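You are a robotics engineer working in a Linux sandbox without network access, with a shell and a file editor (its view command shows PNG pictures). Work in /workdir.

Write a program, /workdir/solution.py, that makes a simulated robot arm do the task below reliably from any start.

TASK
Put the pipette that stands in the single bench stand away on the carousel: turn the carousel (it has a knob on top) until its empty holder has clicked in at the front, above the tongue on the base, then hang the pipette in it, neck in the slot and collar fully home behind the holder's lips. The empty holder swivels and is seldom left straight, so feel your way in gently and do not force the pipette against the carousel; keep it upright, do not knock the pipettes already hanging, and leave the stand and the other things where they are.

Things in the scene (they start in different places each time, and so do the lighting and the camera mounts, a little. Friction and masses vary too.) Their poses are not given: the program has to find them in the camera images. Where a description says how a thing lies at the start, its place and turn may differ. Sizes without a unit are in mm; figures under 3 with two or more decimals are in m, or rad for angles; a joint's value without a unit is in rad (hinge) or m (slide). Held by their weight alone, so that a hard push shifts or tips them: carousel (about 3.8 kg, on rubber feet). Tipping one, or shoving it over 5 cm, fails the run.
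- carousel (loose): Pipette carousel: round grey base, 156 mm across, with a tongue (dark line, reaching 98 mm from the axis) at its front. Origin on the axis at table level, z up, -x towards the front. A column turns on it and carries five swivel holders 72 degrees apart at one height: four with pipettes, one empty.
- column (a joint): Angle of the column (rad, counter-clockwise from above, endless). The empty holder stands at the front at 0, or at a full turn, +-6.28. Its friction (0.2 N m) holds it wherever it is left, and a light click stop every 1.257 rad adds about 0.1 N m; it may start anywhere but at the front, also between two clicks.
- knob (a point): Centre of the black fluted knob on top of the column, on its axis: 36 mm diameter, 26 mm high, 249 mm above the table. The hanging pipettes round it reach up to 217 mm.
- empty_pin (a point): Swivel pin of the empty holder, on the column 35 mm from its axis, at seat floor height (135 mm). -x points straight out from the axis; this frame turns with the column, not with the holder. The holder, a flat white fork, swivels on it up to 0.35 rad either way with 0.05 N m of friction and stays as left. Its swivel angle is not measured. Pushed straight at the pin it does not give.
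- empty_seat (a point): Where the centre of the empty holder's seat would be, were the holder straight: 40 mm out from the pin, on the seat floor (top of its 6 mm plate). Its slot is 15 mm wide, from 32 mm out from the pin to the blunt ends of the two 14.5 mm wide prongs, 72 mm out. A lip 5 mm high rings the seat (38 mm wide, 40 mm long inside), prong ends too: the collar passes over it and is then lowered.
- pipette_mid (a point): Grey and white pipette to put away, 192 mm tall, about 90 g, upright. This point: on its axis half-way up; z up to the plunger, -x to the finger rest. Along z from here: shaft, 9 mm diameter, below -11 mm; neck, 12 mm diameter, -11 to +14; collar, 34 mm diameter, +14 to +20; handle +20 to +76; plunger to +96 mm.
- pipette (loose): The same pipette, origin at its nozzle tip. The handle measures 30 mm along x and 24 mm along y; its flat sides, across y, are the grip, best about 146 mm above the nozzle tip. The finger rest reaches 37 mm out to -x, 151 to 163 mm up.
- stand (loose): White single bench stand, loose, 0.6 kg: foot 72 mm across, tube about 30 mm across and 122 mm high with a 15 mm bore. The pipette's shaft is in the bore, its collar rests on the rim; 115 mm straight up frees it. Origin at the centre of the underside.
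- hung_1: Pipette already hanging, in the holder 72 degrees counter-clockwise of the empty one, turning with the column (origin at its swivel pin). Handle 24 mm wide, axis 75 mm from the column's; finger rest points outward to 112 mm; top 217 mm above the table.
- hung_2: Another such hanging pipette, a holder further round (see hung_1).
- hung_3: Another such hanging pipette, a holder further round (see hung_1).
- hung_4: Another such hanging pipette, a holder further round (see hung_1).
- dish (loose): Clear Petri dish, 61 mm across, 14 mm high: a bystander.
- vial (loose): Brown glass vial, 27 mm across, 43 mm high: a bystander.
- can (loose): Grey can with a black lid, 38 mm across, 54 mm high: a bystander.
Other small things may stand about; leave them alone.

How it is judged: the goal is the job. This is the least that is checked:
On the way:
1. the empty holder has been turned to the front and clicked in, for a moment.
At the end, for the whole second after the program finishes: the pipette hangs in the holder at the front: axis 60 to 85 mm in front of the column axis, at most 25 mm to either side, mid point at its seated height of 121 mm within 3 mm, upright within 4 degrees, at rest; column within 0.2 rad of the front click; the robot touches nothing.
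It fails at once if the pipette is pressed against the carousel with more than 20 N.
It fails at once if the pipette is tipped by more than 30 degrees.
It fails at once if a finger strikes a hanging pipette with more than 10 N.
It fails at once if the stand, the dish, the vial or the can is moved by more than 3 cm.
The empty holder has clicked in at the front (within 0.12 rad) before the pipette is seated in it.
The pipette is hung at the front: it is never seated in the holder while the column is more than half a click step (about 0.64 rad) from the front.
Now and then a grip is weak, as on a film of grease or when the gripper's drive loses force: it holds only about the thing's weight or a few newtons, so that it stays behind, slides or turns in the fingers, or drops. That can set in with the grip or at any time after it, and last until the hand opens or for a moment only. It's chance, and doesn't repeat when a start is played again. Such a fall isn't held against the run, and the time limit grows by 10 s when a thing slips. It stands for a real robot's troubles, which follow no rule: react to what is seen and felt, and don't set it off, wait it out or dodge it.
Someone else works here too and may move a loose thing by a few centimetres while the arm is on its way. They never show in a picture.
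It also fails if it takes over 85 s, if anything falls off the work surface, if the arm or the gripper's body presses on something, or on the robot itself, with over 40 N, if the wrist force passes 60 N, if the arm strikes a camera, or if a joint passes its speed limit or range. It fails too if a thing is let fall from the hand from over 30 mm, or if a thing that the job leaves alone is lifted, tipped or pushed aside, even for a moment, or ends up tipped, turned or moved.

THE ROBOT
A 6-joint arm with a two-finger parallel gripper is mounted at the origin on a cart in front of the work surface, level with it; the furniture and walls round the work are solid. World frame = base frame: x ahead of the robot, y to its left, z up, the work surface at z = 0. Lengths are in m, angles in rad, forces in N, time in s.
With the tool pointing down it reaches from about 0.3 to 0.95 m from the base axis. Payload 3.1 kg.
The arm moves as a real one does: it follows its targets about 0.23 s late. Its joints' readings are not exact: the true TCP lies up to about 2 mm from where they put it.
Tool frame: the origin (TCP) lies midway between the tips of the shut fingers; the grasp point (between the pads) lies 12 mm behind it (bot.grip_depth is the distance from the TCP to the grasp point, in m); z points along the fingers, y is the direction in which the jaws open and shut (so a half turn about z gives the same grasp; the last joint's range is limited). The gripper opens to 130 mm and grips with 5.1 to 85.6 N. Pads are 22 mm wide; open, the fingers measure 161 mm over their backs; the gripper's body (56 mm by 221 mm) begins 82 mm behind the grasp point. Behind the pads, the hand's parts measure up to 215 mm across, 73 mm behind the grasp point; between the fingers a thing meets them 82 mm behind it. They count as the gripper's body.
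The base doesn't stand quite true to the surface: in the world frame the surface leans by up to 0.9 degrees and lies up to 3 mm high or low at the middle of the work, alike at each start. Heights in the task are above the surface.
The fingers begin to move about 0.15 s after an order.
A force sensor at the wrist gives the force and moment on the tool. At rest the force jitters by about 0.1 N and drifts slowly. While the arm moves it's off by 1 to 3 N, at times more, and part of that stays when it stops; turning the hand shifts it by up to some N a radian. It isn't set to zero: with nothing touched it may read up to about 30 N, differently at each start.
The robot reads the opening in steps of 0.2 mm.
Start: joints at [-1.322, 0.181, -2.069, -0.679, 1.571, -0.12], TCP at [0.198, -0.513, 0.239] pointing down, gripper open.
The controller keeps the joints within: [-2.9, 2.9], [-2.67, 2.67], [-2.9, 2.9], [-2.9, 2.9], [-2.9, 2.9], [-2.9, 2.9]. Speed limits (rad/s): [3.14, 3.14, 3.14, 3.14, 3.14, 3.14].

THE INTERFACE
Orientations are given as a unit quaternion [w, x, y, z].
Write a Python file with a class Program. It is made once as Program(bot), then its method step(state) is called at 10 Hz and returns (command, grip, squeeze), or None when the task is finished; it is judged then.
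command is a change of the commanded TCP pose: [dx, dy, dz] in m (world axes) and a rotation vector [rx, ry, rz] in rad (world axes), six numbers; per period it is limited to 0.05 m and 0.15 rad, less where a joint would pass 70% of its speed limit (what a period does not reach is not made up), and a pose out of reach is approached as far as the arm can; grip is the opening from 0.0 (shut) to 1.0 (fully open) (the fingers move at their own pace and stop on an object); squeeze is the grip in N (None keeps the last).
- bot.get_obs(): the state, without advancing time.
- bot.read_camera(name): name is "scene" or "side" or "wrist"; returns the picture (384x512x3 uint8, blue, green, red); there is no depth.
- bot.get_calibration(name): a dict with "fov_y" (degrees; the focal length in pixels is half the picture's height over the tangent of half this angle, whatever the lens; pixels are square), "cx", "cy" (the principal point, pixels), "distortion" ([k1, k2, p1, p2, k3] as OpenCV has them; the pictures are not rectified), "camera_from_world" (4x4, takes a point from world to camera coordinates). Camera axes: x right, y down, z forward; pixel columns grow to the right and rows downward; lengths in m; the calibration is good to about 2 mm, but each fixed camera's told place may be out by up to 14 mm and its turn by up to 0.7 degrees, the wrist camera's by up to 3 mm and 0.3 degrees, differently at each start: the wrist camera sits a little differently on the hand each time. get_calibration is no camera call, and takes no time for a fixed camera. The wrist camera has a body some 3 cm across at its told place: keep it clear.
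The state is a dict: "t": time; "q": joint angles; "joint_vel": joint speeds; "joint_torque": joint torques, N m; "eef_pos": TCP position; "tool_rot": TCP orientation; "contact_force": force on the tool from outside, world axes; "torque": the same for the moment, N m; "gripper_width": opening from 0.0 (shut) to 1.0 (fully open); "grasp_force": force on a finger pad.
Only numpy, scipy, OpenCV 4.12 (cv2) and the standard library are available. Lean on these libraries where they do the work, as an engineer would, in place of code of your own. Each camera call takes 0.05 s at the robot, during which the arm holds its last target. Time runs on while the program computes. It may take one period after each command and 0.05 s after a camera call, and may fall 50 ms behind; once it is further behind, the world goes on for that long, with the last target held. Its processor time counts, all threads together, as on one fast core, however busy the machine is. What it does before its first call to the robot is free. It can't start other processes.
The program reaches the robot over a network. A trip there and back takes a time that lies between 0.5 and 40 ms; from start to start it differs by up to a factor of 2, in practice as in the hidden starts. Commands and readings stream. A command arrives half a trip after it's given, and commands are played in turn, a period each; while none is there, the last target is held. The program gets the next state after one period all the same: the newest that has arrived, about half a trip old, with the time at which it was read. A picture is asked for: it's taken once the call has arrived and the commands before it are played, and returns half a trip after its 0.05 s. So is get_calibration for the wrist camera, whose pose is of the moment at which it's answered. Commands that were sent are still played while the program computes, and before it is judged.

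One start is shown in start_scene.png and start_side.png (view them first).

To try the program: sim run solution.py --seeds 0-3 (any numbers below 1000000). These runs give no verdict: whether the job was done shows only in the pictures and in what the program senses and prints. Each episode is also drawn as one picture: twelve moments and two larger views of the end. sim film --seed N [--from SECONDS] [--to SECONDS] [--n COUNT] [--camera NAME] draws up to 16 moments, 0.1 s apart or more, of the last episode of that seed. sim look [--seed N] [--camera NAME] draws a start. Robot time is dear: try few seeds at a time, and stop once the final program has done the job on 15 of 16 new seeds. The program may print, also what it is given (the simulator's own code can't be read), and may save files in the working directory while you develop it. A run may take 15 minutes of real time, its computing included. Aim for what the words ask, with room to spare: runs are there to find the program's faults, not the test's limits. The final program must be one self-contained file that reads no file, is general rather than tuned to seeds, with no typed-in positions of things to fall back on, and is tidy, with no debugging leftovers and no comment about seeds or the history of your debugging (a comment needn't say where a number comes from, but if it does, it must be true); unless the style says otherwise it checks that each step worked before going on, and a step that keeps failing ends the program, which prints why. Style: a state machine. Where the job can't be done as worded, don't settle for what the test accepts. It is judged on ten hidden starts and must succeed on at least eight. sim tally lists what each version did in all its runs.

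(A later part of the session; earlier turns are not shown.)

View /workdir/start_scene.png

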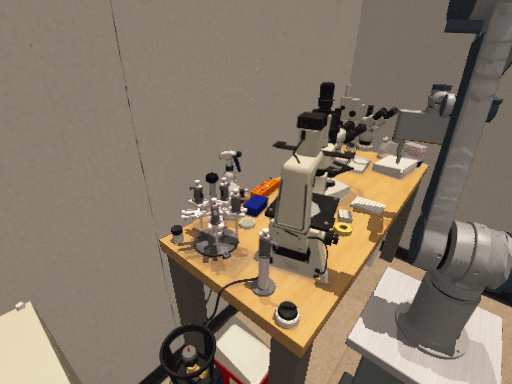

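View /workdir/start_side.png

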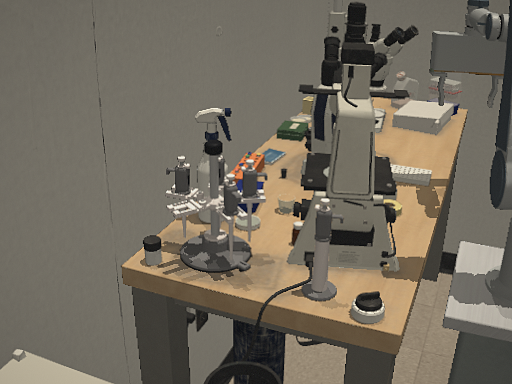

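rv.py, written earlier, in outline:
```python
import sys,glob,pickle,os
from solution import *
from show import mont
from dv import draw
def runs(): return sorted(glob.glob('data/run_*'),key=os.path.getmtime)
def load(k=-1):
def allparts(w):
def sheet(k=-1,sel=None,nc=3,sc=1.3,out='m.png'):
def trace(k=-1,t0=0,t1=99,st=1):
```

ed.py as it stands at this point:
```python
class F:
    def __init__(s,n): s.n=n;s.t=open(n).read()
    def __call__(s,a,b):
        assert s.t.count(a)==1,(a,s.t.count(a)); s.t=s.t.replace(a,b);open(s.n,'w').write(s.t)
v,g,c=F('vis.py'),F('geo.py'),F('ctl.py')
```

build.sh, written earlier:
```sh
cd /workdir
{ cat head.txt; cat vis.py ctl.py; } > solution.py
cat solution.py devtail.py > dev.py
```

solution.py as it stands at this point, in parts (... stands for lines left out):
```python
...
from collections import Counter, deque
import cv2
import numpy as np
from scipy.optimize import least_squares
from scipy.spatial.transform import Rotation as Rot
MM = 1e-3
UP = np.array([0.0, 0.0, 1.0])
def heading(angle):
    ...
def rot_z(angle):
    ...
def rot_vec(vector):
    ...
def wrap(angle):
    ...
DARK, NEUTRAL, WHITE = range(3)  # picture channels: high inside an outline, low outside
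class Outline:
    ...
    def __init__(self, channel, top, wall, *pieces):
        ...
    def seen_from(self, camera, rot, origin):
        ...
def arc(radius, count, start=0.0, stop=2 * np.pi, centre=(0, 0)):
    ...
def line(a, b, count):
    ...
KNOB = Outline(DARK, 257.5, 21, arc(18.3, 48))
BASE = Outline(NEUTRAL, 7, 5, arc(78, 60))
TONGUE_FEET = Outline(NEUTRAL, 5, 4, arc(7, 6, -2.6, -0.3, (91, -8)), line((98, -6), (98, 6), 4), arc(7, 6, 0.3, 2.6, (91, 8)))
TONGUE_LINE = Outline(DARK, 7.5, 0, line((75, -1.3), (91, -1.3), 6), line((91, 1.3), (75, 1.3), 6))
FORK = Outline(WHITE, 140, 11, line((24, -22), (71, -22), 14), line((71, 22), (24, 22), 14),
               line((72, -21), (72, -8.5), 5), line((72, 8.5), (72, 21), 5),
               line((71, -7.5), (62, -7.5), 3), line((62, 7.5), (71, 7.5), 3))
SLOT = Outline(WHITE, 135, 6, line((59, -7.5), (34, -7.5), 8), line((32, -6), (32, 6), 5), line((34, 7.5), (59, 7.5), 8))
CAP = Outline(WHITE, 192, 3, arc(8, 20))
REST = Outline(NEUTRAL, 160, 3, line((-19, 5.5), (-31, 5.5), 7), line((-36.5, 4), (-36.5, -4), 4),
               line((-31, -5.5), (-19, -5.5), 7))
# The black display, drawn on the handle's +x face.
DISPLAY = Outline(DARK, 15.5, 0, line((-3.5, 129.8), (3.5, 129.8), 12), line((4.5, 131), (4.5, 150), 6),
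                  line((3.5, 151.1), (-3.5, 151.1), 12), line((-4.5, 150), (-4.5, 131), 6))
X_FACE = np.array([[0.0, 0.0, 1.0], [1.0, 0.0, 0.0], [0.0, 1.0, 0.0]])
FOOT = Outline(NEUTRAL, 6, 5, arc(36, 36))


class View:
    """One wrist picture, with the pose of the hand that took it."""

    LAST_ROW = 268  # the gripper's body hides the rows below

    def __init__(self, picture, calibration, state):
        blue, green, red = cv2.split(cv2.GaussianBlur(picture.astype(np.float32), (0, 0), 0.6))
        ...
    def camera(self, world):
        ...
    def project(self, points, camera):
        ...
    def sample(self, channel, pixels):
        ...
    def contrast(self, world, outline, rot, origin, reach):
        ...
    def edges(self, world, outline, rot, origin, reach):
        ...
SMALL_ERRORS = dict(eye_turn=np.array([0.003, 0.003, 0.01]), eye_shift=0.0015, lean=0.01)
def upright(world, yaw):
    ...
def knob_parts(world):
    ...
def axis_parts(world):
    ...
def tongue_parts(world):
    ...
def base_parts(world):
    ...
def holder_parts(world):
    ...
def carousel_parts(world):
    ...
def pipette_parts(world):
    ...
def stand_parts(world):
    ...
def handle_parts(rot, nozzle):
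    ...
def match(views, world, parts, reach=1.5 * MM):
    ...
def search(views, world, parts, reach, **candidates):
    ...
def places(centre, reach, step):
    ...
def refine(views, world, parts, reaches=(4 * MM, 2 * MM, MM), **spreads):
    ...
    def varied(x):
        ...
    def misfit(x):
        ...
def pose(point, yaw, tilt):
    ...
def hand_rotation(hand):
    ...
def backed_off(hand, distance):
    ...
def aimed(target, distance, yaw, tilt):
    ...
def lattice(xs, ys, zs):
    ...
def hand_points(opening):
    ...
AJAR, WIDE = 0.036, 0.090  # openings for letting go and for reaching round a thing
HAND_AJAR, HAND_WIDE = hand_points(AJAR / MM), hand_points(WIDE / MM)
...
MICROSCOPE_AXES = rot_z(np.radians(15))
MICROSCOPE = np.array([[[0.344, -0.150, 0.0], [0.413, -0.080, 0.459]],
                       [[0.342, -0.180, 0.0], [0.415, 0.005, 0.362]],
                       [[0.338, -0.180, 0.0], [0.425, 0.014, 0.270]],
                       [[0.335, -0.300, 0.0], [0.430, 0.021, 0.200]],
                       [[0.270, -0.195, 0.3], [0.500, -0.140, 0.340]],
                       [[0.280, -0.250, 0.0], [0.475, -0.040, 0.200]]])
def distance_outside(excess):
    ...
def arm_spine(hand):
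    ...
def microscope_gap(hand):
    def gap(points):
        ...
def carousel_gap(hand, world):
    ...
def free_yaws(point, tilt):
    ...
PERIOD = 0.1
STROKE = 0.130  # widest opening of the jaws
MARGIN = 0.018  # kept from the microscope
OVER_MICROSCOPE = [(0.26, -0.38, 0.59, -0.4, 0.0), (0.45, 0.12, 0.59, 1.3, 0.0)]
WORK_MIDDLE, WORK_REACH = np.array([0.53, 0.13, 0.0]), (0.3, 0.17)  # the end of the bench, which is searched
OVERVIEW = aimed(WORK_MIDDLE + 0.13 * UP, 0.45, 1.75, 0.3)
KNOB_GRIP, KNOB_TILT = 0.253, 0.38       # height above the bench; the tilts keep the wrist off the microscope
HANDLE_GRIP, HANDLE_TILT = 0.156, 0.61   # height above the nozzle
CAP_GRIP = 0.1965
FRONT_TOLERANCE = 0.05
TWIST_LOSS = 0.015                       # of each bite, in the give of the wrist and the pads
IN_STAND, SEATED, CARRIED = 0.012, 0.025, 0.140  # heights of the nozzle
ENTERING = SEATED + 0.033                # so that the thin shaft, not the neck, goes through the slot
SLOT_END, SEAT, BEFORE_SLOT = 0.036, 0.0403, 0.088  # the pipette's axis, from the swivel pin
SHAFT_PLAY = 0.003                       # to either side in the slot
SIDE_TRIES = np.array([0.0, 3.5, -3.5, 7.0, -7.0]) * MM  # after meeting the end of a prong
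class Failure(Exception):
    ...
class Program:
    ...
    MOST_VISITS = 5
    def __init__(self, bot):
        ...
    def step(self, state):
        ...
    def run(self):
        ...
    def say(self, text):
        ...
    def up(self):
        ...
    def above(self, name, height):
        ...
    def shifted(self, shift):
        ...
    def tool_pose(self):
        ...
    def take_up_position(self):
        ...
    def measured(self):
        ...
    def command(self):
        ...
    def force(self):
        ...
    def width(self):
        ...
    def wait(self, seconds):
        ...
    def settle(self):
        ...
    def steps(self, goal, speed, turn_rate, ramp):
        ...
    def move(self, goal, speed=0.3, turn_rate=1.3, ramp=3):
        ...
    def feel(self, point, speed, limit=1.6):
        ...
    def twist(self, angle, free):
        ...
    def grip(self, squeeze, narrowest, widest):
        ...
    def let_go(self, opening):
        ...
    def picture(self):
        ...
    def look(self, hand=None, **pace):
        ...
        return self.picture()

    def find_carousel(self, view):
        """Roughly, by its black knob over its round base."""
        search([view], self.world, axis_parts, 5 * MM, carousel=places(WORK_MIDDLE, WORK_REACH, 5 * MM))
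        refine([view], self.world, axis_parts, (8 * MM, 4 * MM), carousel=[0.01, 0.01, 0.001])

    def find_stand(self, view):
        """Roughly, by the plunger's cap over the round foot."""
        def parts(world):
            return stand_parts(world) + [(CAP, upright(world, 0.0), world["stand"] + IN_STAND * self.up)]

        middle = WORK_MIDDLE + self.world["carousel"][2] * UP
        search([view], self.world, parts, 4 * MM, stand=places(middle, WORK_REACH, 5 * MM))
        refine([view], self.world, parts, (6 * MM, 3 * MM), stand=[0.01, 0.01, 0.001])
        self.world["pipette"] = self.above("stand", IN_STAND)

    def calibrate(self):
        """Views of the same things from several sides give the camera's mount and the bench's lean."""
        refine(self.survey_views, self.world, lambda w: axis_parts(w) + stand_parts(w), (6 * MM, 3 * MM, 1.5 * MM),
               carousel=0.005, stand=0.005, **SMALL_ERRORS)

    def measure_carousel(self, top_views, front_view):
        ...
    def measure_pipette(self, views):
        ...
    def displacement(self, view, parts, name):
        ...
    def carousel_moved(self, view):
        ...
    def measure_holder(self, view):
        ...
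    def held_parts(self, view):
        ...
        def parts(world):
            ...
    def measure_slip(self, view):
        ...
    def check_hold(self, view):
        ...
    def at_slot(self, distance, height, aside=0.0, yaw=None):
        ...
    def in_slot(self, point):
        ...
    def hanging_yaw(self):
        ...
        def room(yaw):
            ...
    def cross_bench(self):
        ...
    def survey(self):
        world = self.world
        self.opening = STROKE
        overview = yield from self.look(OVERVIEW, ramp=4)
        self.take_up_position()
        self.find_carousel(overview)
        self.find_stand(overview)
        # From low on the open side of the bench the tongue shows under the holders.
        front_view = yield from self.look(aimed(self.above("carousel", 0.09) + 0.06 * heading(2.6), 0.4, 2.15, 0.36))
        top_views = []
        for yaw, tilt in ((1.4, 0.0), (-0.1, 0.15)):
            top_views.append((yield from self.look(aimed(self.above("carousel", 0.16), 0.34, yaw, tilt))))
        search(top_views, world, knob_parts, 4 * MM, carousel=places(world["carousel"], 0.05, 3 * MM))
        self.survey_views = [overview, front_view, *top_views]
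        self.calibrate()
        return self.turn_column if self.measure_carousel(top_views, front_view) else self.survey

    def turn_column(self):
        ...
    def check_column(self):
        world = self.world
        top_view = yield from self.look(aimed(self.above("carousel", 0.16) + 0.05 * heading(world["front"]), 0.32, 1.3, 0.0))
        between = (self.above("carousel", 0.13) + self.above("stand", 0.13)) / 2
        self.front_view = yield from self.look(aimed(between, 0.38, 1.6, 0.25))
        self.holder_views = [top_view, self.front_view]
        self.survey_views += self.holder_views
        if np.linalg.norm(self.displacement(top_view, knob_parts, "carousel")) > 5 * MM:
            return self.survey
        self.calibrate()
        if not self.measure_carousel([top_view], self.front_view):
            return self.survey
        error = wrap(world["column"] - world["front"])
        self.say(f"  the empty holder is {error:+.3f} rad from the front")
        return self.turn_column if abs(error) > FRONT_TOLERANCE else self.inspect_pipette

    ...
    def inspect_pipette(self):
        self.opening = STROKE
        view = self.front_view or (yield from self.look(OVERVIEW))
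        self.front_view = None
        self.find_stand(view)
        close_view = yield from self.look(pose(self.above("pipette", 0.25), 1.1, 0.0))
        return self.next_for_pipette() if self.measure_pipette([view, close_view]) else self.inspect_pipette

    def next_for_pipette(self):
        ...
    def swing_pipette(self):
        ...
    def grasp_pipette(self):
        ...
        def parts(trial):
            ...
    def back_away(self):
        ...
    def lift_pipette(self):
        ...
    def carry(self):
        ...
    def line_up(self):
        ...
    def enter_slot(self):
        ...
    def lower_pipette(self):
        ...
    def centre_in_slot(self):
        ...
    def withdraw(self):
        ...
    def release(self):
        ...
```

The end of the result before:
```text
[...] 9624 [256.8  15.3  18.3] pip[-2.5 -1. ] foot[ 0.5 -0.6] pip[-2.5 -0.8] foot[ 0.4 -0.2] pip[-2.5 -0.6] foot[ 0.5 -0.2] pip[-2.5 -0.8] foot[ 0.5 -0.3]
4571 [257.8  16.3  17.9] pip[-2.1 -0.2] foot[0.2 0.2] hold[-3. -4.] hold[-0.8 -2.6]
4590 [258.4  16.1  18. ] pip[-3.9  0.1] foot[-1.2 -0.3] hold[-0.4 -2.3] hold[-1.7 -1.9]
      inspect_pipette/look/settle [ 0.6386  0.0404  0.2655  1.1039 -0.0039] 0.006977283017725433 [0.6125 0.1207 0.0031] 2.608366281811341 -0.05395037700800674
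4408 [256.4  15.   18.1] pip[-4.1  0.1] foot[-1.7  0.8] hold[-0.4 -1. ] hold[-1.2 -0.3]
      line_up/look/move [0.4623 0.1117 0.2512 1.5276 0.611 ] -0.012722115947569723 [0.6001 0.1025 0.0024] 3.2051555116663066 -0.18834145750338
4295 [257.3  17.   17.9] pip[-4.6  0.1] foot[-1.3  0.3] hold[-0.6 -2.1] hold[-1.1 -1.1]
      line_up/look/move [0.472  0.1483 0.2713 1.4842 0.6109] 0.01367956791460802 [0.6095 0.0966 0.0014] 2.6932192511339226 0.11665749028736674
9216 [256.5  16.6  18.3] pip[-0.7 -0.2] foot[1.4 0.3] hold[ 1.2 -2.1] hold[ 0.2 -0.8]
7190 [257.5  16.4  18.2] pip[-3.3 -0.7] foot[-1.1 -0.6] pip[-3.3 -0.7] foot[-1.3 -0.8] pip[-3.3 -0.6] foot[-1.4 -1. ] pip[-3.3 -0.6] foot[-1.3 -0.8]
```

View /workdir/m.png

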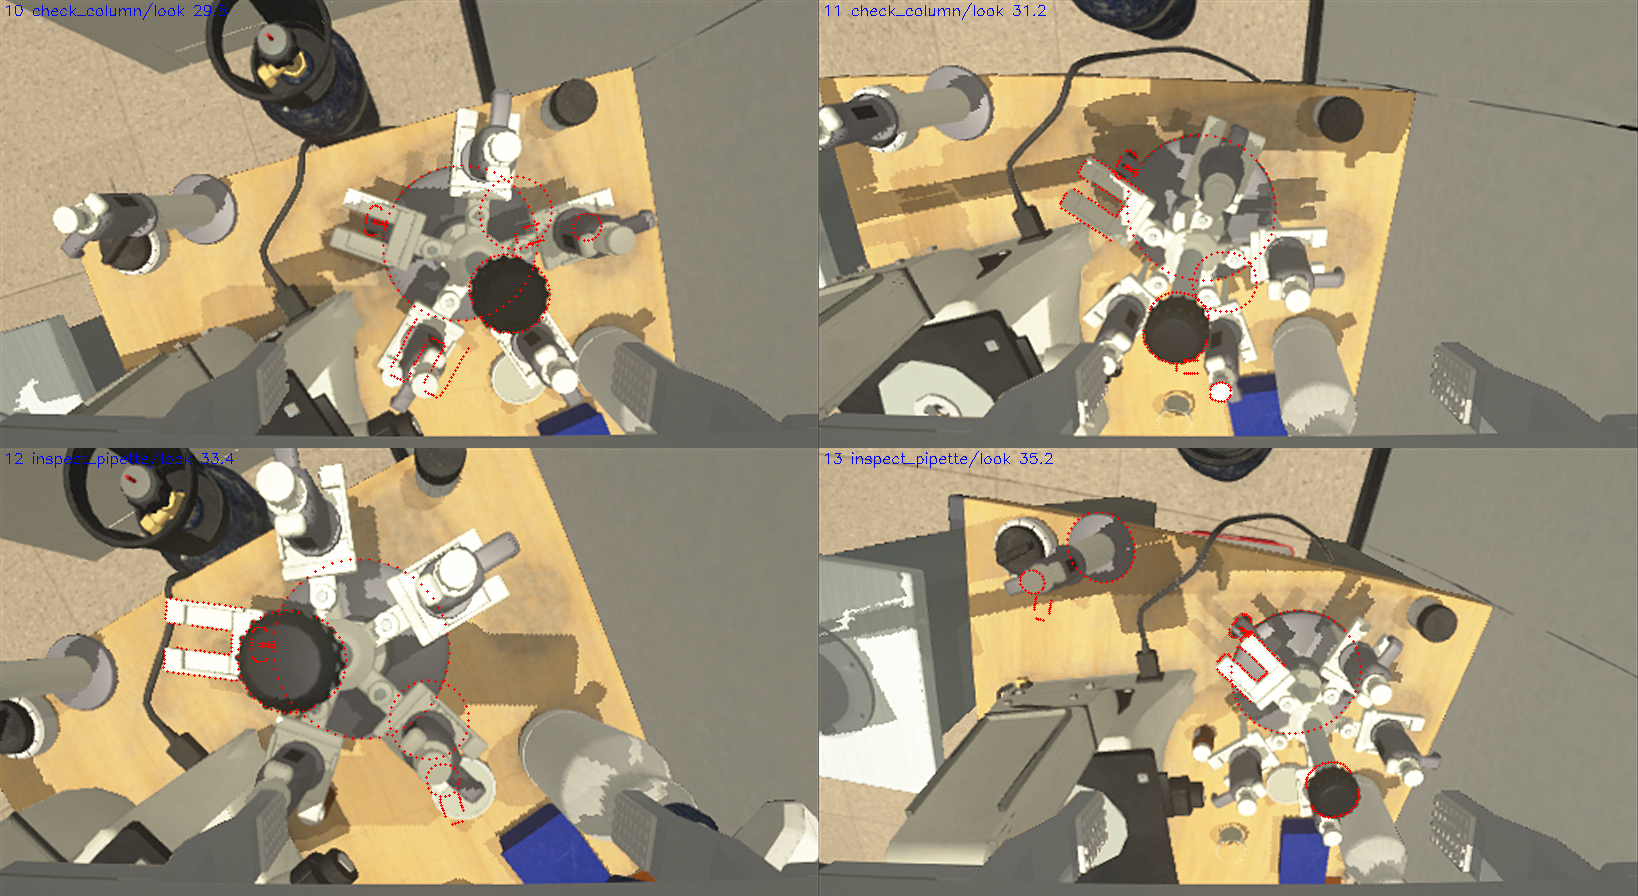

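```bash
cd /workdir; python3 -c "
from rv import *
log,sh,V=load('4408')
for i,s in enumerate(sh[:16]): print(i,s['line'],round(s['world']['front'],3),round(s['world']['column'],3),match([V[i]],s['world'],tongue_parts).round(2))
sheet('4408',[0,1,2,3,6,7,11,12,19],3,1.3)"
```

View /workdir/m.png

```text
0 survey/look 0.0 0.0 -0.01
1 survey/look 0.0 0.0 0.0
2 survey/look 0.0 0.0 0.04
3 survey/look 2.503 6.277 0.36
4 turn_column/look 2.503 6.277 0.22
5 turn_column/look 2.503 6.277 -0.11
6 survey/look 2.503 6.277 0.02
7 survey/look 2.503 6.277 0.05
8 survey/look 2.503 6.277 0.04
9 survey/look 3.16 1.256 0.0
10 turn_column/look 3.16 1.256 0.09
11 check_column/look 3.16 1.256 0.11
12 check_column/look 3.205 3.199 0.56
13 inspect_pipette/look 3.205 3.199 0.63
14 swing_pipette/look 3.205 3.199 0.51
15 swing_pipette/look 3.205 3.199 0.42
```

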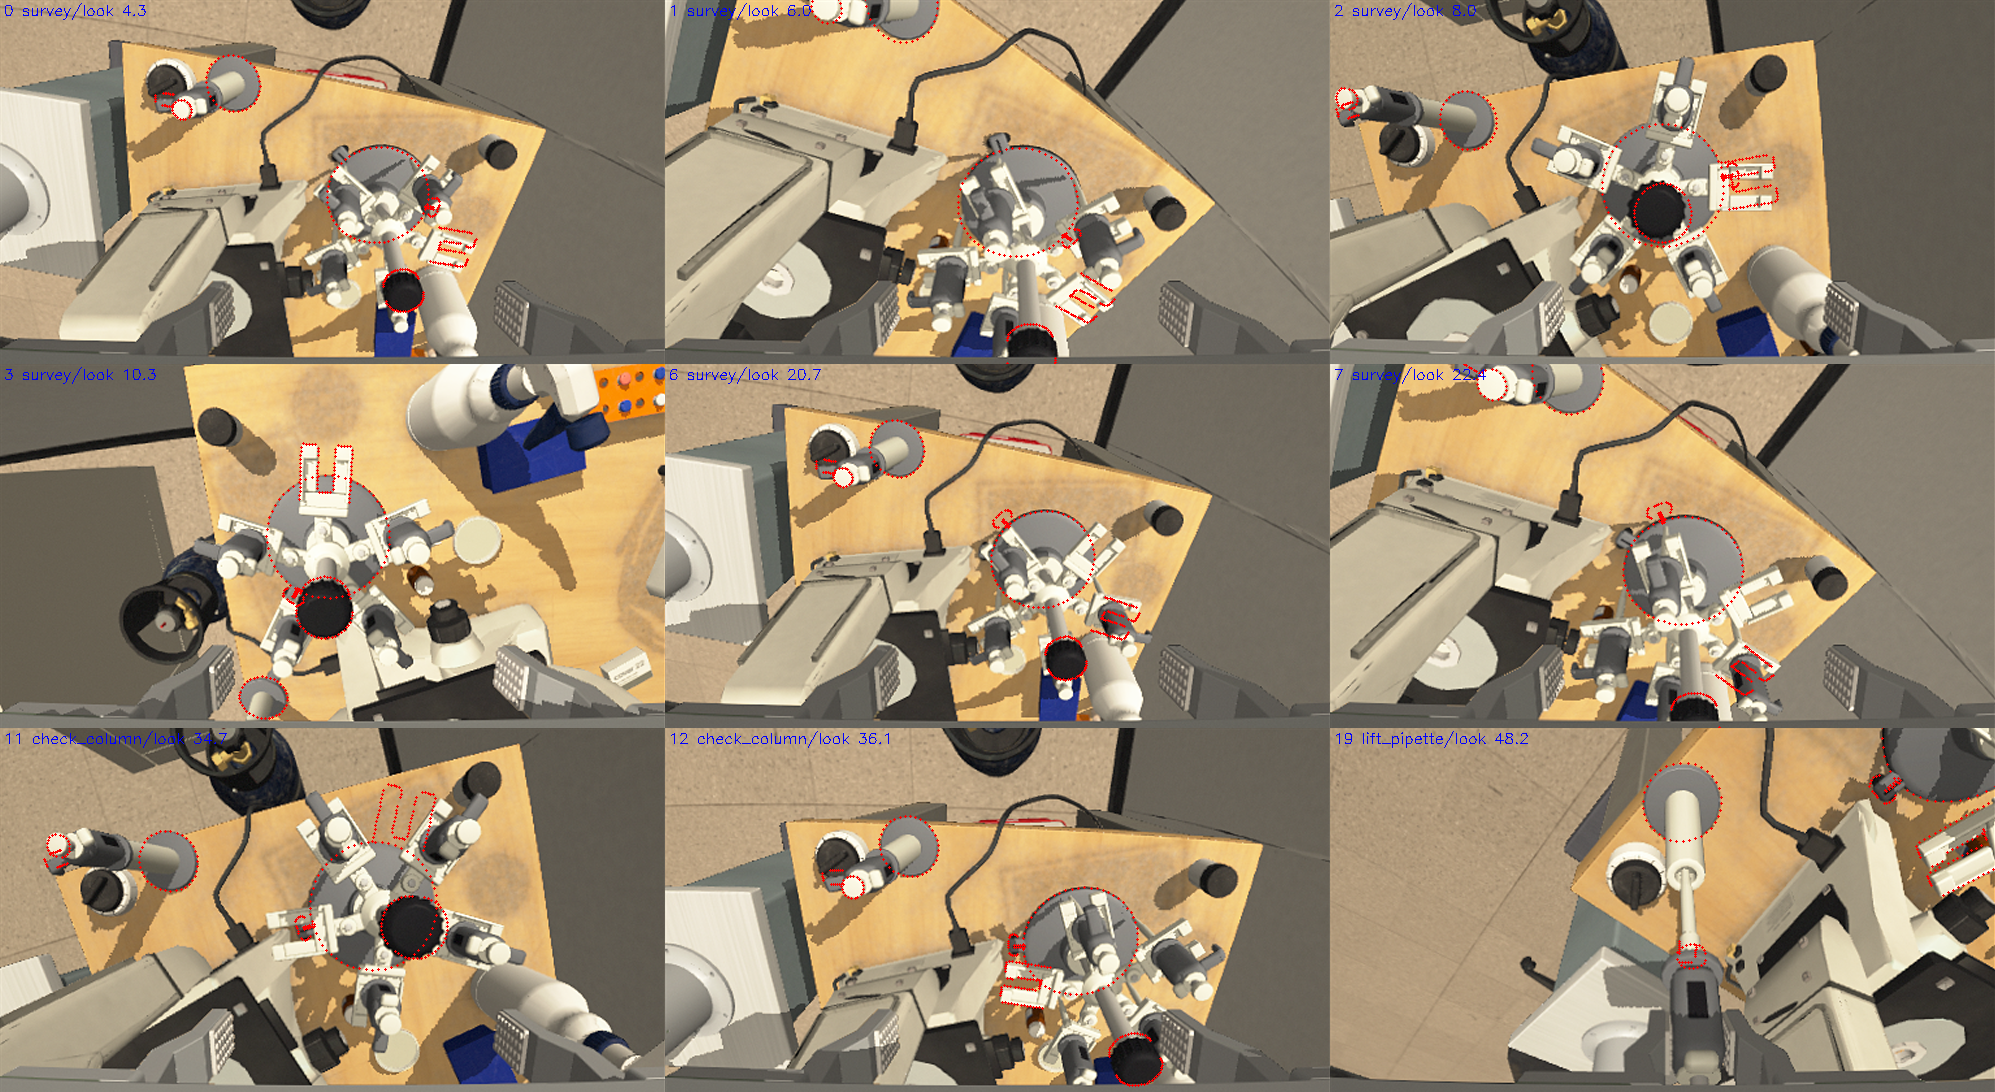

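```bash
cd /workdir; python3 -c "
from rv import *
log=load('4408')[0]
L=[l for l in log if 12.3<l['t']<17];f0=L[0]['contact_force'];m0=L[0]['torque']
for l in L:
    F=l['contact_force']-f0;M=l['torque']-m0;R=Rot.from_quat(l['tool_rot'],scalar_first=True).as_matrix()
    print('%.1f'%l['t'],l['where'][12:22],(l['meas']*[1000,1000,1000,57.3,57.3]).round(1),((l['meas']-l['hand'])*[1000,1000,1000,57.3,57.3]).round(1),F.round(1),M.round(2),(M+np.cross(-R[:,2]*.19,F)).round(2),round(l['gripper_width']*130,1))
for f in runs()[2:]:
    k=f[-8:-4];log,sh,V=load(k);fr=[];last=None
    for l in log:
        w=l['world']
        if l['where'].split('/')[0] in('turn_column','inspect_pipette') and l['where'].split('/')[0]!=last: fr.append((round(w['front'],3),(w['carousel'][:2]*1000).round(1).tolist()))
        last=l['where'].split('/')[0]
    print(k,*['%.3f %s'%a for a in fr[:4]])
"; sim film --seed 11 --from 12.5 --to 16.5 --n 12 --camera wrist
```

```text
12.4 grip/wait [603.5  99.5 254.5 -20.9  21.8] [ 1.5 -0.2 -0.1  0.   0. ] [0. 0. 0.] [0. 0. 0.] [0. 0. 0.] 110.0
12.6 grip/wait [603.4  99.5 254.2 -20.9  21.8] [ 1.4 -0.2 -0.4  0.   0. ] [ 0.   0.1 -0.2] [0. 0. 0.] [-0.01  0.02  0.01] 110.0
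12.7 grip/wait [603.2  99.5 253.9 -20.9  21.8] [ 1.1 -0.2 -0.7  0.   0.1] [-0.   0.  -0.4] [0.   0.01 0.  ] [0.01 0.03 0.01] 107.9
12.8 grip [602.6  99.5 253.2 -20.9  21.9] [ 0.6 -0.2 -1.4  0.   0.1] [-0.2  0.1 -0.1] [-0.    0.01  0.  ] [-0.02 -0.02  0.  ] 84.8
12.9 grip [602.3  99.5 252.9 -20.9  21.9] [ 0.3 -0.2 -1.7  0.   0.1] [-0.4  0.4 -0.1] [-0.    0.02  0.  ] [-0.07 -0.05  0.01] 55.5
13.0 grip [602.4  99.9 252.8 -21.   21.9] [ 0.3  0.3 -1.8 -0.   0.2] [ 1.2  1.9 -1.6] [ 0.11 -0.33 -0.14] [-0.19 -0.01  0.01] 34.8
13.1 twist [602.3  99.9 252.8 -21.   21.9] [ 0.3  0.2 -1.8 -1.3  0.2] [ 2.4  2.  -3.5] [ 0.11 -0.71 -0.19] [-0.15 -0.06  0.01] 34.8
13.2 twist [602.2  99.8 252.9 -21.   21.9] [ 0.2  0.2 -1.7 -3.9  0.2] [ 3.7  2.1 -6. ] [ 0.08 -1.14 -0.25] [-0.14 -0.09 -0.01] 34.8
13.3 twist [602.2  99.8 252.9 -20.8  21.9] [ 0.1  0.2 -1.7 -7.6  0.1] [ 4.2  1.9 -6.2] [-0.   -1.2  -0.53] [-0.17 -0.05 -0.29] 34.8
13.4 twist [601.8  99.7 252.9 -19.7  21.9] [ -0.3   0.1  -1.6 -11.8   0.1] [ 5.8  1.5 -7.2] [-0.12 -1.55 -0.85] [-0.2  -0.04 -0.61] 34.8
13.5 twist [600.3 100.2 252.9 -17.5  22. ] [ -1.8   0.6  -1.6 -14.7   0.2] [ 2.7  1.9 -9.9] [-0.12 -1.32 -0.75] [-0.22 -0.18 -0.56] 34.8
13.6 twist [599.7 100.2 252.9 -14.2  22. ] [ -2.4   0.6  -1.6 -16.6   0.2] [ 0.5  2.  -8.8] [-0.02 -0.79 -0.91] [-0.2  -0.11 -0.77] 34.8
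13.7 twist [599.6 100.  252.9  -9.9  22. ] [ -2.5   0.4  -1.6 -17.5   0.2] [ 0.2  1.1 -8.5] [-0.05 -0.68 -0.88] [-0.13 -0.04 -0.8 ] 34.8
13.8 twist [599.7 100.  253.   -5.1  21.9] [ -2.5   0.4  -1.6 -17.9   0.1] [-0.3  1.6 -7.7] [-0.02 -0.66 -0.87] [-0.24 -0.18 -0.76] 34.8
13.9 twist [599.7 100.  253.   -0.1  21.9] [ -2.5   0.4  -1.6 -18.1   0.1] [ 1.1  1.4 -8. ] [ 0.05 -0.65 -0.86] [-0.18  0.11 -0.76] 34.8
14.0 twist [599.7 100.  253.    5.   21.8] [ -2.5   0.4  -1.5 -18.2   0.1] [ 0.7  1.9 -7.2] [ 0.13 -0.72 -0.86] [-0.24 -0.09 -0.73] 34.8
14.1 twist [599.2 100.  253.1  10.2  21.9] [ -3.    0.3  -1.5 -18.2   0.2] [ 0.2  1.9 -8.3] [ 0.19 -0.81 -0.81] [-0.23 -0.19 -0.68] 34.8
14.2 twist [599.5 100.  253.1  15.4  22. ] [ -2.7   0.4  -1.4 -18.2   0.2] [ -1.3   1.1 -11.4] [ 0.23 -0.74 -0.72] [-0.15 -0.2  -0.63] 34.8
14.3 twist [600.3 100.  253.1  20.7  21.9] [ -1.8   0.4  -1.5 -18.1   0.1] [-3.3  1.5 -3.5] [ 0.14  0.4  -0.59] [-0.19  0.05 -0.42] 34.8
14.4 twist [600.4 100.  253.1  25.9  21.9] [ -1.7   0.4  -1.5 -18.1   0.1] [-4.5  1.1 -2.3] [ 0.11  0.54 -0.55] [-0.16 -0.11 -0.34] 34.8
14.5 twist [600.5 100.  253.1  31.1  21.9] [ -1.7   0.4  -1.5 -16.8   0.1] [-4.2  0.4 -2.1] [ 0.11  0.57 -0.63] [-0.04 -0.05 -0.45] 34.8
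14.6 twist [600.5 100.  253.2  36.2  21.8] [ -1.6   0.4  -1.4 -14.3   0. ] [-4.4  1.7 -1.8] [ 0.11  0.61 -0.78] [-0.26 -0.08 -0.51] 34.8
14.7 twist [600.6 100.  253.2  41.2  21.8] [ -1.5   0.3  -1.4 -10.7   0. ] [-4.7  1.4 -1.8] [ 0.15  0.54 -0.54] [-0.17 -0.2  -0.26] 34.8
14.8 twist [600.6 100.  253.2  45.2  21.8] [-1.5  0.3 -1.3 -6.6  0. ] [-4.5  1.1 -2.1] [ 0.16  0.5  -0.61] [-0.13 -0.2  -0.33] 34.8
14.9 twist [600.6 100.  253.2  48.2  21.8] [-1.5  0.3 -1.3 -3.6  0. ] [-4.2  0.8 -2.5] [ 0.2   0.44 -0.57] [-0.08 -0.19 -0.32] 34.8
15.0 twist [600.7  99.9 253.3  50.1  21.8] [-1.4  0.3 -1.3 -1.7  0.1] [-4.8  0.6 -2.6] [ 0.3   0.54 -0.46] [ 0.07 -0.19 -0.19] 34.8
15.1 twist [600.8  99.9 253.3  51.   21.9] [-1.2  0.3 -1.3 -0.8  0.1] [-5.7  0.6 -2.4] [ 0.35  0.84 -0.63] [ 0.11 -0.06 -0.3 ] 34.8
15.2 let_go [600.8  99.9 253.3  51.4  21.9] [-1.1  0.3 -1.3 -0.4  0.1] [-5.9  0.7 -2.4] [ 0.33  0.86 -0.67] [ 0.08 -0.09 -0.32] 34.8
15.3 let_go [600.8  99.9 253.3  51.6  21.9] [-1.2  0.3 -1.3 -0.2  0.1] [-5.6  0.8 -2.3] [ 0.34  0.83 -0.68] [ 0.09 -0.06 -0.35] 34.8
15.4 let_go [601.  100.  253.4  51.9  21.8] [-1.   0.4 -1.2  0.1  0.1] [-1.3  1.  -2.1] [0.52 0.17 0.02] [0.23 0.03 0.13] 37.1
15.5 let_go [602.   99.9 254.3  52.1  21.7] [ 0.1  0.2 -0.2  0.2 -0.1] [-0.7  0.9 -0.4] [0.5  0.15 0.03] [0.31 0.05 0.1 ] 58.1
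15.6 look/move [602.1  99.8 254.4  52.   21.7] [ 0.1  0.2 -0.2  2.6 -0. ] [-0.2  1.  -0.2] [0.48 0.14 0.03] [0.29 0.11 0.08] 64.2
15.7 look/move [602.1  99.8 254.4  51.9  21.7] [-0.   0.2 -0.2  7.4 -0. ] [-0.2  0.9 -0.2] [0.5  0.13 0.02] [0.32 0.11 0.07] 64.9
15.8 look/move [601.8 100.  254.4  51.3  21.7] [-0.4  0.4 -0.2 14.1 -0. ] [-0.2  0.7 -0.3] [0.48 0.13 0.04] [0.34 0.11 0.07] 65.0
15.9 look/move [601.5 100.8 255.1  49.3  21.7] [-0.8  1.2  0.5 19.3 -0.1] [-0.5  0.8 -0.1] [0.48 0.13 0.03] [0.33 0.04 0.1 ] 65.0
16.0 look/move [601.6 101.  255.2  45.3  21.6] [-0.9  1.5  0.6 22.6 -0.2] [ 0.2  0.9 -0.2] [0.47 0.11 0.03] [0.3  0.15 0.07] 65.0
16.1 look/move [601.7 101.  255.1  39.6  21.5] [-0.9  1.5  0.6 24.2 -0.3] [ 0.1  1.2 -0.4] [0.43 0.07 0.03] [0.21 0.1  0.09] 65.0
16.2 look/move [601.9 100.9 255.   33.   21.5] [-0.9  1.4  0.4 24.9 -0.3] [-0.   0.6  0.2] [0.38 0.04 0.03] [0.28 0.02 0.06] 65.0
16.3 look/move [602.  100.8 255.   26.   21.4] [-0.9  1.3  0.4 25.1 -0.3] [0.2 0.3 0.3] [0.34 0.02 0.03] [0.3  0.04 0.04] 65.0
16.4 look/move [602.1 100.8 254.9  18.8  21.4] [-1.   1.3  0.4 25.2 -0.4] [-0.2  1.3 -0.3] [ 0.28 -0.01  0.02] [ 0.05 -0.02  0.11] 65.0
16.5 look/move [602.2 100.7 254.9  11.5  21.4] [-1.   1.2  0.3 25.2 -0.4] [-0.3  0.1  0. ] [ 0.24 -0.01  0.03] [ 0.22 -0.07  0.04] 65.0
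16.6 look/move [602.4 100.7 254.8   4.2  21.4] [-0.8  1.2  0.2 22.7 -0.4] [-0.3  0.6 -0.1] [ 0.18 -0.    0.02] [ 0.08 -0.05  0.06] 65.0
16.7 look/move [603.3 100.3 254.8  -3.1  21.5] [ 0.   0.9  0.2 17.8 -0.3] [-0.8  0.9  0.5] [ 0.16 -0.02 -0.01] [-0.   -0.21  0.05] 65.0
16.8 look/settl [603.5  99.  254.3  -9.8  21.5] [ 0.2 -0.4 -0.3 11.2 -0.3] [-0.8  0.2 -0.6] [ 0.08 -0.02  0.01] [ 0.05 -0.12  0.01] 65.0
16.9 look/settl [603.8  98.1 254.3 -15.   21.5] [ 0.5 -1.3 -0.3  5.9 -0.2] [-0.   0.5  0.1] [ 0.04 -0.01  0.01] [-0.05 -0.02  0.04] 65.0
2813 2.525 [650.6, 121.6] 2.535 [650.9, 121.9]
5919 3.351 [615.9, 100.6] 2.531 [616.2, 100.9] 2.503 [615.1, 99.9]
6020 3.219 [627.6, 145.6] 2.588 [628.4, 145.9] 2.585 [628.9, 145.7]
5933 2.635 [608.5, 131.4] 3.247 [608.6, 131.6] 2.688 [608.0, 131.3] 2.686 [608.2, 131.3]
6024 2.723 [601.6, 119.0] 2.736 [589.0, 140.6] 2.712 [588.9, 140.5] 2.725 [588.5, 140.5]
9584 2.595 [618.0, 149.2] 2.601 [618.2, 149.6]
9681 2.846 [643.2, 122.0] 2.850 [643.4, 122.1]
9630 2.855 [632.9, 130.2] 2.837 [632.8, 130.0] 2.837 [632.8, 130.0]
9624 2.656 [608.3, 131.7] 2.645 [608.1, 131.1] 2.637 [607.6, 131.0] 2.637 [607.6, 131.0]
4571 2.574 [599.5, 151.1] 2.575 [599.6, 151.6]
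4590 2.612 [630.2, 147.7] 2.607 [612.7, 120.5] 2.608 [612.5, 120.7]
4408 2.503 [604.0, 101.2] 3.160 [601.8, 101.7] 3.205 [600.1, 102.5]
4295 2.563 [613.2, 95.4] 2.620 [610.9, 95.7] 2.619 [611.0, 95.6] 2.693 [609.5, 96.6]
9216 2.517 [621.6, 145.9] 2.572 [621.2, 146.3] 2.574 [621.0, 146.3]
7190 2.884 [634.6, 118.1] 3.403 [632.3, 118.9] 3.535 [630.3, 118.3] 3.533 [630.8, 117.9]
picture: /workdir/pics/part_1_11.png
```

```bash
cd /workdir; python3 - <<'E'
from ed import *
v("Outline(DARK, 257.5, 21, arc(18.3, 48))","Outline(DARK, 257.5, 16.3, arc(18, 48))")
a=v.t.index("DISPLAY = ");b=v.t.index("X_FACE =")
v(v.t[a:b],'''DISPLAY = Outline(DARK, 15, 0, line((-3.5, 131.7), (3.5, 131.7), 12), line((4.5, 133), (4.5, 152), 6),
                  line((3.5, 153), (-3.5, 153), 12), line((-4.5, 152), (-4.5, 133), 6))
''')
a=c.t.index("    def twist");b=c.t.index("    def grip(")
c(c.t[a:b],'''    def twist(self, angle, free):
        """Turn the hand about the upright. It presses down, so that the carousel's feet hold and only the column
        turns, and yields sideways, so as not to rock it."""
        lowest = self.hand[2] - 0.008
        self.hand = self.shifted(-0.004 * UP)
        yield from self.wait(0.3)
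        for change in [*self.steps(self.hand + [0, 0, 0, angle, 0], 1.0, 0.85, 4), *np.zeros((4, 5))]:
            extra = self.state["contact_force"] - free - KNOB_PRESS * UP
            if np.linalg.norm(extra) > 25:
                return
            change[:3] = np.clip(0.06 * MM * (extra - np.clip(extra, -4.0, 4.0)), -0.6 * MM, 0.6 * MM)
            change[2] = max(change[2], lowest - self.hand[2])
            self.hand = self.hand + change
            yield

''')
c("FRONT_TOLERANCE = 0.05\n","KNOB_PRESS = 15.0\nFRONT_TOLERANCE = 0.05\n")
c("search([front_view, front_view, *self.survey_views], world","search([front_view, front_view, *views], world")
c("0.012, 0.025, 0.140","0.012, 0.025, 0.148")
c("self.at_slot(BEFORE_SLOT + 0.035, CARRIED,","self.at_slot(BEFORE_SLOT + 0.008, CARRIED,")
c('''            return min(microscope_gap(hand), 1.5 * carousel_gap(hand, self.world))''','''            return min(microscope_gap(hand), microscope_gap(self.at_slot(BEFORE_SLOT, ENTERING, yaw=yaw)),
                       1.5 * carousel_gap(hand, self.world))''')
c("leaves most room at the seat","leaves most room on the way in and at the seat")
a=c.t.index("        def parts(trial):\n            return handle_parts");b=c.t.index("            across = heading(")
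c(c.t[a:b],'''        shift = self.displacement(view, lambda w: handle_parts(upright(w, w["pipette_yaw"]), w["pipette"]), "pipette", 0.009)
        if np.linalg.norm(self.displacement(view, stand_parts, "stand")) < 5 * MM and np.linalg.norm(shift) < 8 * MM:
''')
c("def displacement(self, view, parts, name):","def displacement(self, view, parts, name, reach=0.06):")
c("places(trial[name], 0.06, 3 * MM)","places(trial[name], reach, 3 * MM)")
c("view = yield from self.look(grasp, speed=0.12)\n\n","view = yield from self.look(grasp, speed=0.12)\n")
E
sh build.sh; cat > t12.py <<'E'
from rv import *
TUBE=[Outline(NEUTRAL,z,0,arc(15,16)) for z in (50,100)];COL=Outline(DARK,128,6,arc(17,16));H=Outline(DARK,165,0,arc(14,16))
def mk(ex): return lambda w:[(o,upright(w,0.),w['stand']) for o in [FOOT]+ex]+[(CAP,upright(w,0.),w['stand']+.012*UP)]
for f in runs()[2:]:
    k=f[-8:-4];log,sh,V=load(k);true=[l for l in log if l['where'].startswith(('swing','grasp'))][0]['world']['stand']
    j=[i for i,s in enumerate(sh) if s['line'].startswith('inspect')][0]-1;o=[k]
    for views,w in (([V[0]],sh[0]['world']),(V[:3],sh[0]['world']),([V[j]],sh[j]['world'])):
        P=places(WORK_MIDDLE,WORK_REACH,.005);P=P[np.linalg.norm((P-w['carousel'])[:,:2],axis=1)>.125];near=np.linalg.norm((P-true)[:,:2],axis=1)<.02
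        for ex in ([],[FOOT,*TUBE,COL],):
            s=match(views,{**w,'stand':P},mk(ex),.004);o.append('%.2f/%.2f'%(s[near].max(),s[~near].max()))
        o.append('|')
    print(*o)
E
python3 t12.py
```

```text
2813 0.73/0.42 0.42/0.24 | 0.36/0.32 0.27/0.19 | 0.81/0.46 0.52/0.25 |
5919 0.82/0.45 0.48/0.26 | 0.59/0.28 0.34/0.19 | 0.79/0.62 0.51/0.32 |
6020 0.73/0.49 0.47/0.34 | 0.49/0.26 0.31/0.22 | 0.79/0.55 0.50/0.27 |
5933 0.72/0.48 0.46/0.28 | 0.58/0.25 0.37/0.17 | 0.70/0.70 0.45/0.35 |
6024 0.87/0.43 0.47/0.23 | 0.58/0.27 0.35/0.15 | 0.60/0.45 0.43/0.21 |
9584 0.65/0.45 0.45/0.27 | 0.70/0.28 0.45/0.18 | 0.81/0.52 0.50/0.27 |
9681 0.61/0.47 0.35/0.30 | 0.50/0.34 0.29/0.18 | 0.73/0.47 0.44/0.24 |
9630 0.82/0.45 0.46/0.30 | 0.65/0.31 0.41/0.16 | 0.81/0.46 0.45/0.29 |
9624 0.72/0.48 0.46/0.28 | 0.76/0.31 0.46/0.20 | 0.73/0.70 0.47/0.35 |
4571 0.74/0.45 0.50/0.31 | 0.77/0.32 0.52/0.24 | 0.87/0.67 0.55/0.37 |
4590 0.56/0.47 0.35/0.25 | 0.44/0.30 0.31/0.17 | 0.34/0.44 0.35/0.27 |
4408 0.71/0.44 0.45/0.27 | 0.59/0.28 0.35/0.16 | 0.75/0.48 0.45/0.27 |
4295 0.66/0.42 0.49/0.28 | 0.63/0.28 0.39/0.14 | 0.72/0.68 0.50/0.36 |
9216 0.84/0.52 0.44/0.33 | 0.64/0.28 0.40/0.19 | 0.87/0.47 0.45/0.29 |
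7190 0.81/0.43 0.48/0.23 | 0.75/0.30 0.42/0.17 | 0.89/0.56 0.51/0.27 |
```

```bash
cd /workdir; python3 - <<'E'
from ed import *
v("FOOT = Outline(NEUTRAL, 6, 5, arc(36, 36))\n","FOOT = Outline(NEUTRAL, 6, 5, arc(36, 36))\nTUBE = Outline(NEUTRAL, 100, 50, arc(15, 16))\nCOLLAR = Outline(DARK, 116, 6, arc(17, 16))\n")
a=c.t.index("    def find_stand");b=c.t.index("    def calibrate")
c(c.t[a:b],'''    def find_stand(self, views, centre, reach):
        """Roughly, by the tube, the pipette's collar and its cap over the round foot."""
        def parts(world):
            rot, nozzle = upright(world, 0.0), world["stand"] + IN_STAND * self.up
            return stand_parts(world) + [(TUBE, rot, world["stand"]), (COLLAR, rot, nozzle), (CAP, rot, nozzle)]

        candidates = places(np.r_[centre[:2], self.world["carousel"][2]], reach, 6 * MM)
        beside_carousel = np.linalg.norm(candidates - self.world["carousel"], axis=1) > 0.125
        search(views, self.world, parts, 4 * MM, stand=candidates[beside_carousel])
        refine(views, self.world, lambda w: parts(w)[::3], (6 * MM, 3 * MM), stand=[0.01, 0.01, 0.001])
        self.world["pipette"] = self.above("stand", IN_STAND)

''')
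c("        self.find_stand(overview)\n","")
c("        self.calibrate()\n        return self.turn_column if","        self.find_stand(self.survey_views[:3], WORK_MIDDLE, WORK_REACH)\n        self.calibrate()\n        return self.turn_column if")
c("        self.find_stand(view)\n","        self.find_stand([view], self.world[\"stand\"], 0.07)\n")
E
sh build.sh; cat > go.sh <<'E'
cd /workdir; sim run dev.py --seeds $1 | grep -v -e eye_turn -e drawn -e 's  [a-z_]*$' -e printed | sed 's/peaks.*limit)//'
python3 -c "
from rv import *
for f in runs()[-$2:]:
    k=f[-8:-4];log=load(k)[0];fr=[];last=None
    for l in log:
        w=l['world'];n=l['where'].split('/')[0]
        if n in('turn_column','inspect_pipette') and n!=last: fr.append((round(w['front'],3),(w['carousel'][:2]*1000).round(1).tolist()))
        last=n
    g=gaps(k);m=min(g,key=g.get);print(k,'gap',m,g[m],*['%.3f %s'%a for a in fr[:3]],'swivel %.2f'%w['swivel'])
"
E
sh go.sh 10-15 6
```

```text
seed 10: ran (56.6 s, 1.33 s of it while the program computed)
  : {'wrist_N': 22.38, 'joint_speed': 0.41}
    /workdir/data/run_226266336.pkl
     25.8 s    the empty holder is +0.017 rad from the front
     46.1 s    stopped 35.5 mm from the pin
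     51.6 s    stopped -0.8 mm above the seat
     55.2 s    the plunger is 0.5 mm beside and -0.5 mm above its place
     55.2 s  Done: the pipette hangs in the holder at the front.
seed 11: ran (55.53 s, 1.36 s of it while the program computed)
  : {'wrist_N': 21.64, 'joint_speed': 0.41}
    /workdir/data/run_226266432.pkl
     24.8 s    the empty holder is +0.010 rad from the front
     45.0 s    stopped 35.6 mm from the pin
     50.5 s    stopped -0.8 mm above the seat
     54.1 s    the plunger is 1.3 mm beside and +0.4 mm above its place
     54.1 s  Done: the pipette hangs in the holder at the front.
seed 12: ran (52.29 s, 1.33 s of it while the program computed)
  : {'wrist_N': 26.18, 'joint_speed': 0.42}
    /workdir/data/run_226266335.pkl
     21.2 s    the empty holder is +0.007 rad from the front
     41.6 s    stopped 36.6 mm from the pin
     47.1 s    stopped -0.3 mm above the seat
     50.9 s    the plunger is 1.8 mm beside and -0.3 mm above its place
     50.9 s  Done: the pipette hangs in the holder at the front.
seed 13: ran (58.39 s, 1.89 s of it while the program computed)
  : {'wrist_N': 23.65, 'joint_speed': 0.41}; upsets: ['carousel was moved 32 mm at 12.5 s']
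    /workdir/data/run_226266381.pkl
     13.2 s    the carousel has moved
     31.9 s    the empty holder is +0.011 rad from the front
     47.7 s    stopped 35.8 mm from the pin
     53.4 s    stopped +0.4 mm above the seat
     57.0 s    the plunger is 1.3 mm beside and -1.0 mm above its place
     57.0 s  Done: the pipette hangs in the holder at the front.
seed 14: ran (66.9 s, 1.28 s of it while the program computed)
  : {'wrist_N': 19.98, 'joint_speed': 0.46}
    /workdir/data/run_226330674.pkl
     25.3 s    the empty holder is +0.049 rad from the front
     36.5 s    the pipette has slid 14.0 mm and turned -0.01 rad in the fingers
     36.5 s    the grip is weak: setting the pipette down
     55.9 s    stopped 35.5 mm from the pin
     61.8 s    stopped -0.3 mm above the seat
     65.4 s    the plunger is 1.1 mm beside and -0.2 mm above its place
     65.4 s  Done: the pipette hangs in the holder at the front.
seed 15: ran (51.36 s, 1.19 s of it while the program computed)
  : {'wrist_N': 24.08, 'joint_speed': 0.41}
    /workdir/data/run_226333588.pkl
     25.4 s    the empty holder is +0.016 rad from the front
     40.9 s    stopped 36.6 mm from the pin
     46.3 s    stopped +0.2 mm above the seat
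     49.9 s    the plunger is 1.1 mm beside and -0.4 mm above its place
     49.9 s  Done: the pipette hangs in the holder at the front.
6 run
6335 gap lift_pipette 24 2.575 [599.4, 151.1] 2.577 [599.6, 151.5] swivel -0.17
6336 gap line_up 30 2.563 [612.9, 95.5] 2.566 [613.0, 95.3] swivel 0.18
6432 gap grasp_pipette 33 2.503 [604.0, 101.2] 2.509 [604.1, 101.5] swivel -0.16
6381 gap grasp_pipette 34 2.615 [630.1, 147.7] 2.610 [612.6, 120.7] 2.611 [612.7, 121.0] swivel -0.07
3588 gap lift_pipette 36 2.516 [621.5, 146.0] 2.518 [621.6, 145.9] swivel 0.32
0674 gap lift_pipette 25 2.882 [634.5, 118.1] 2.886 [634.6, 118.1] 2.886 [634.6, 118.1] swivel 0.12
```

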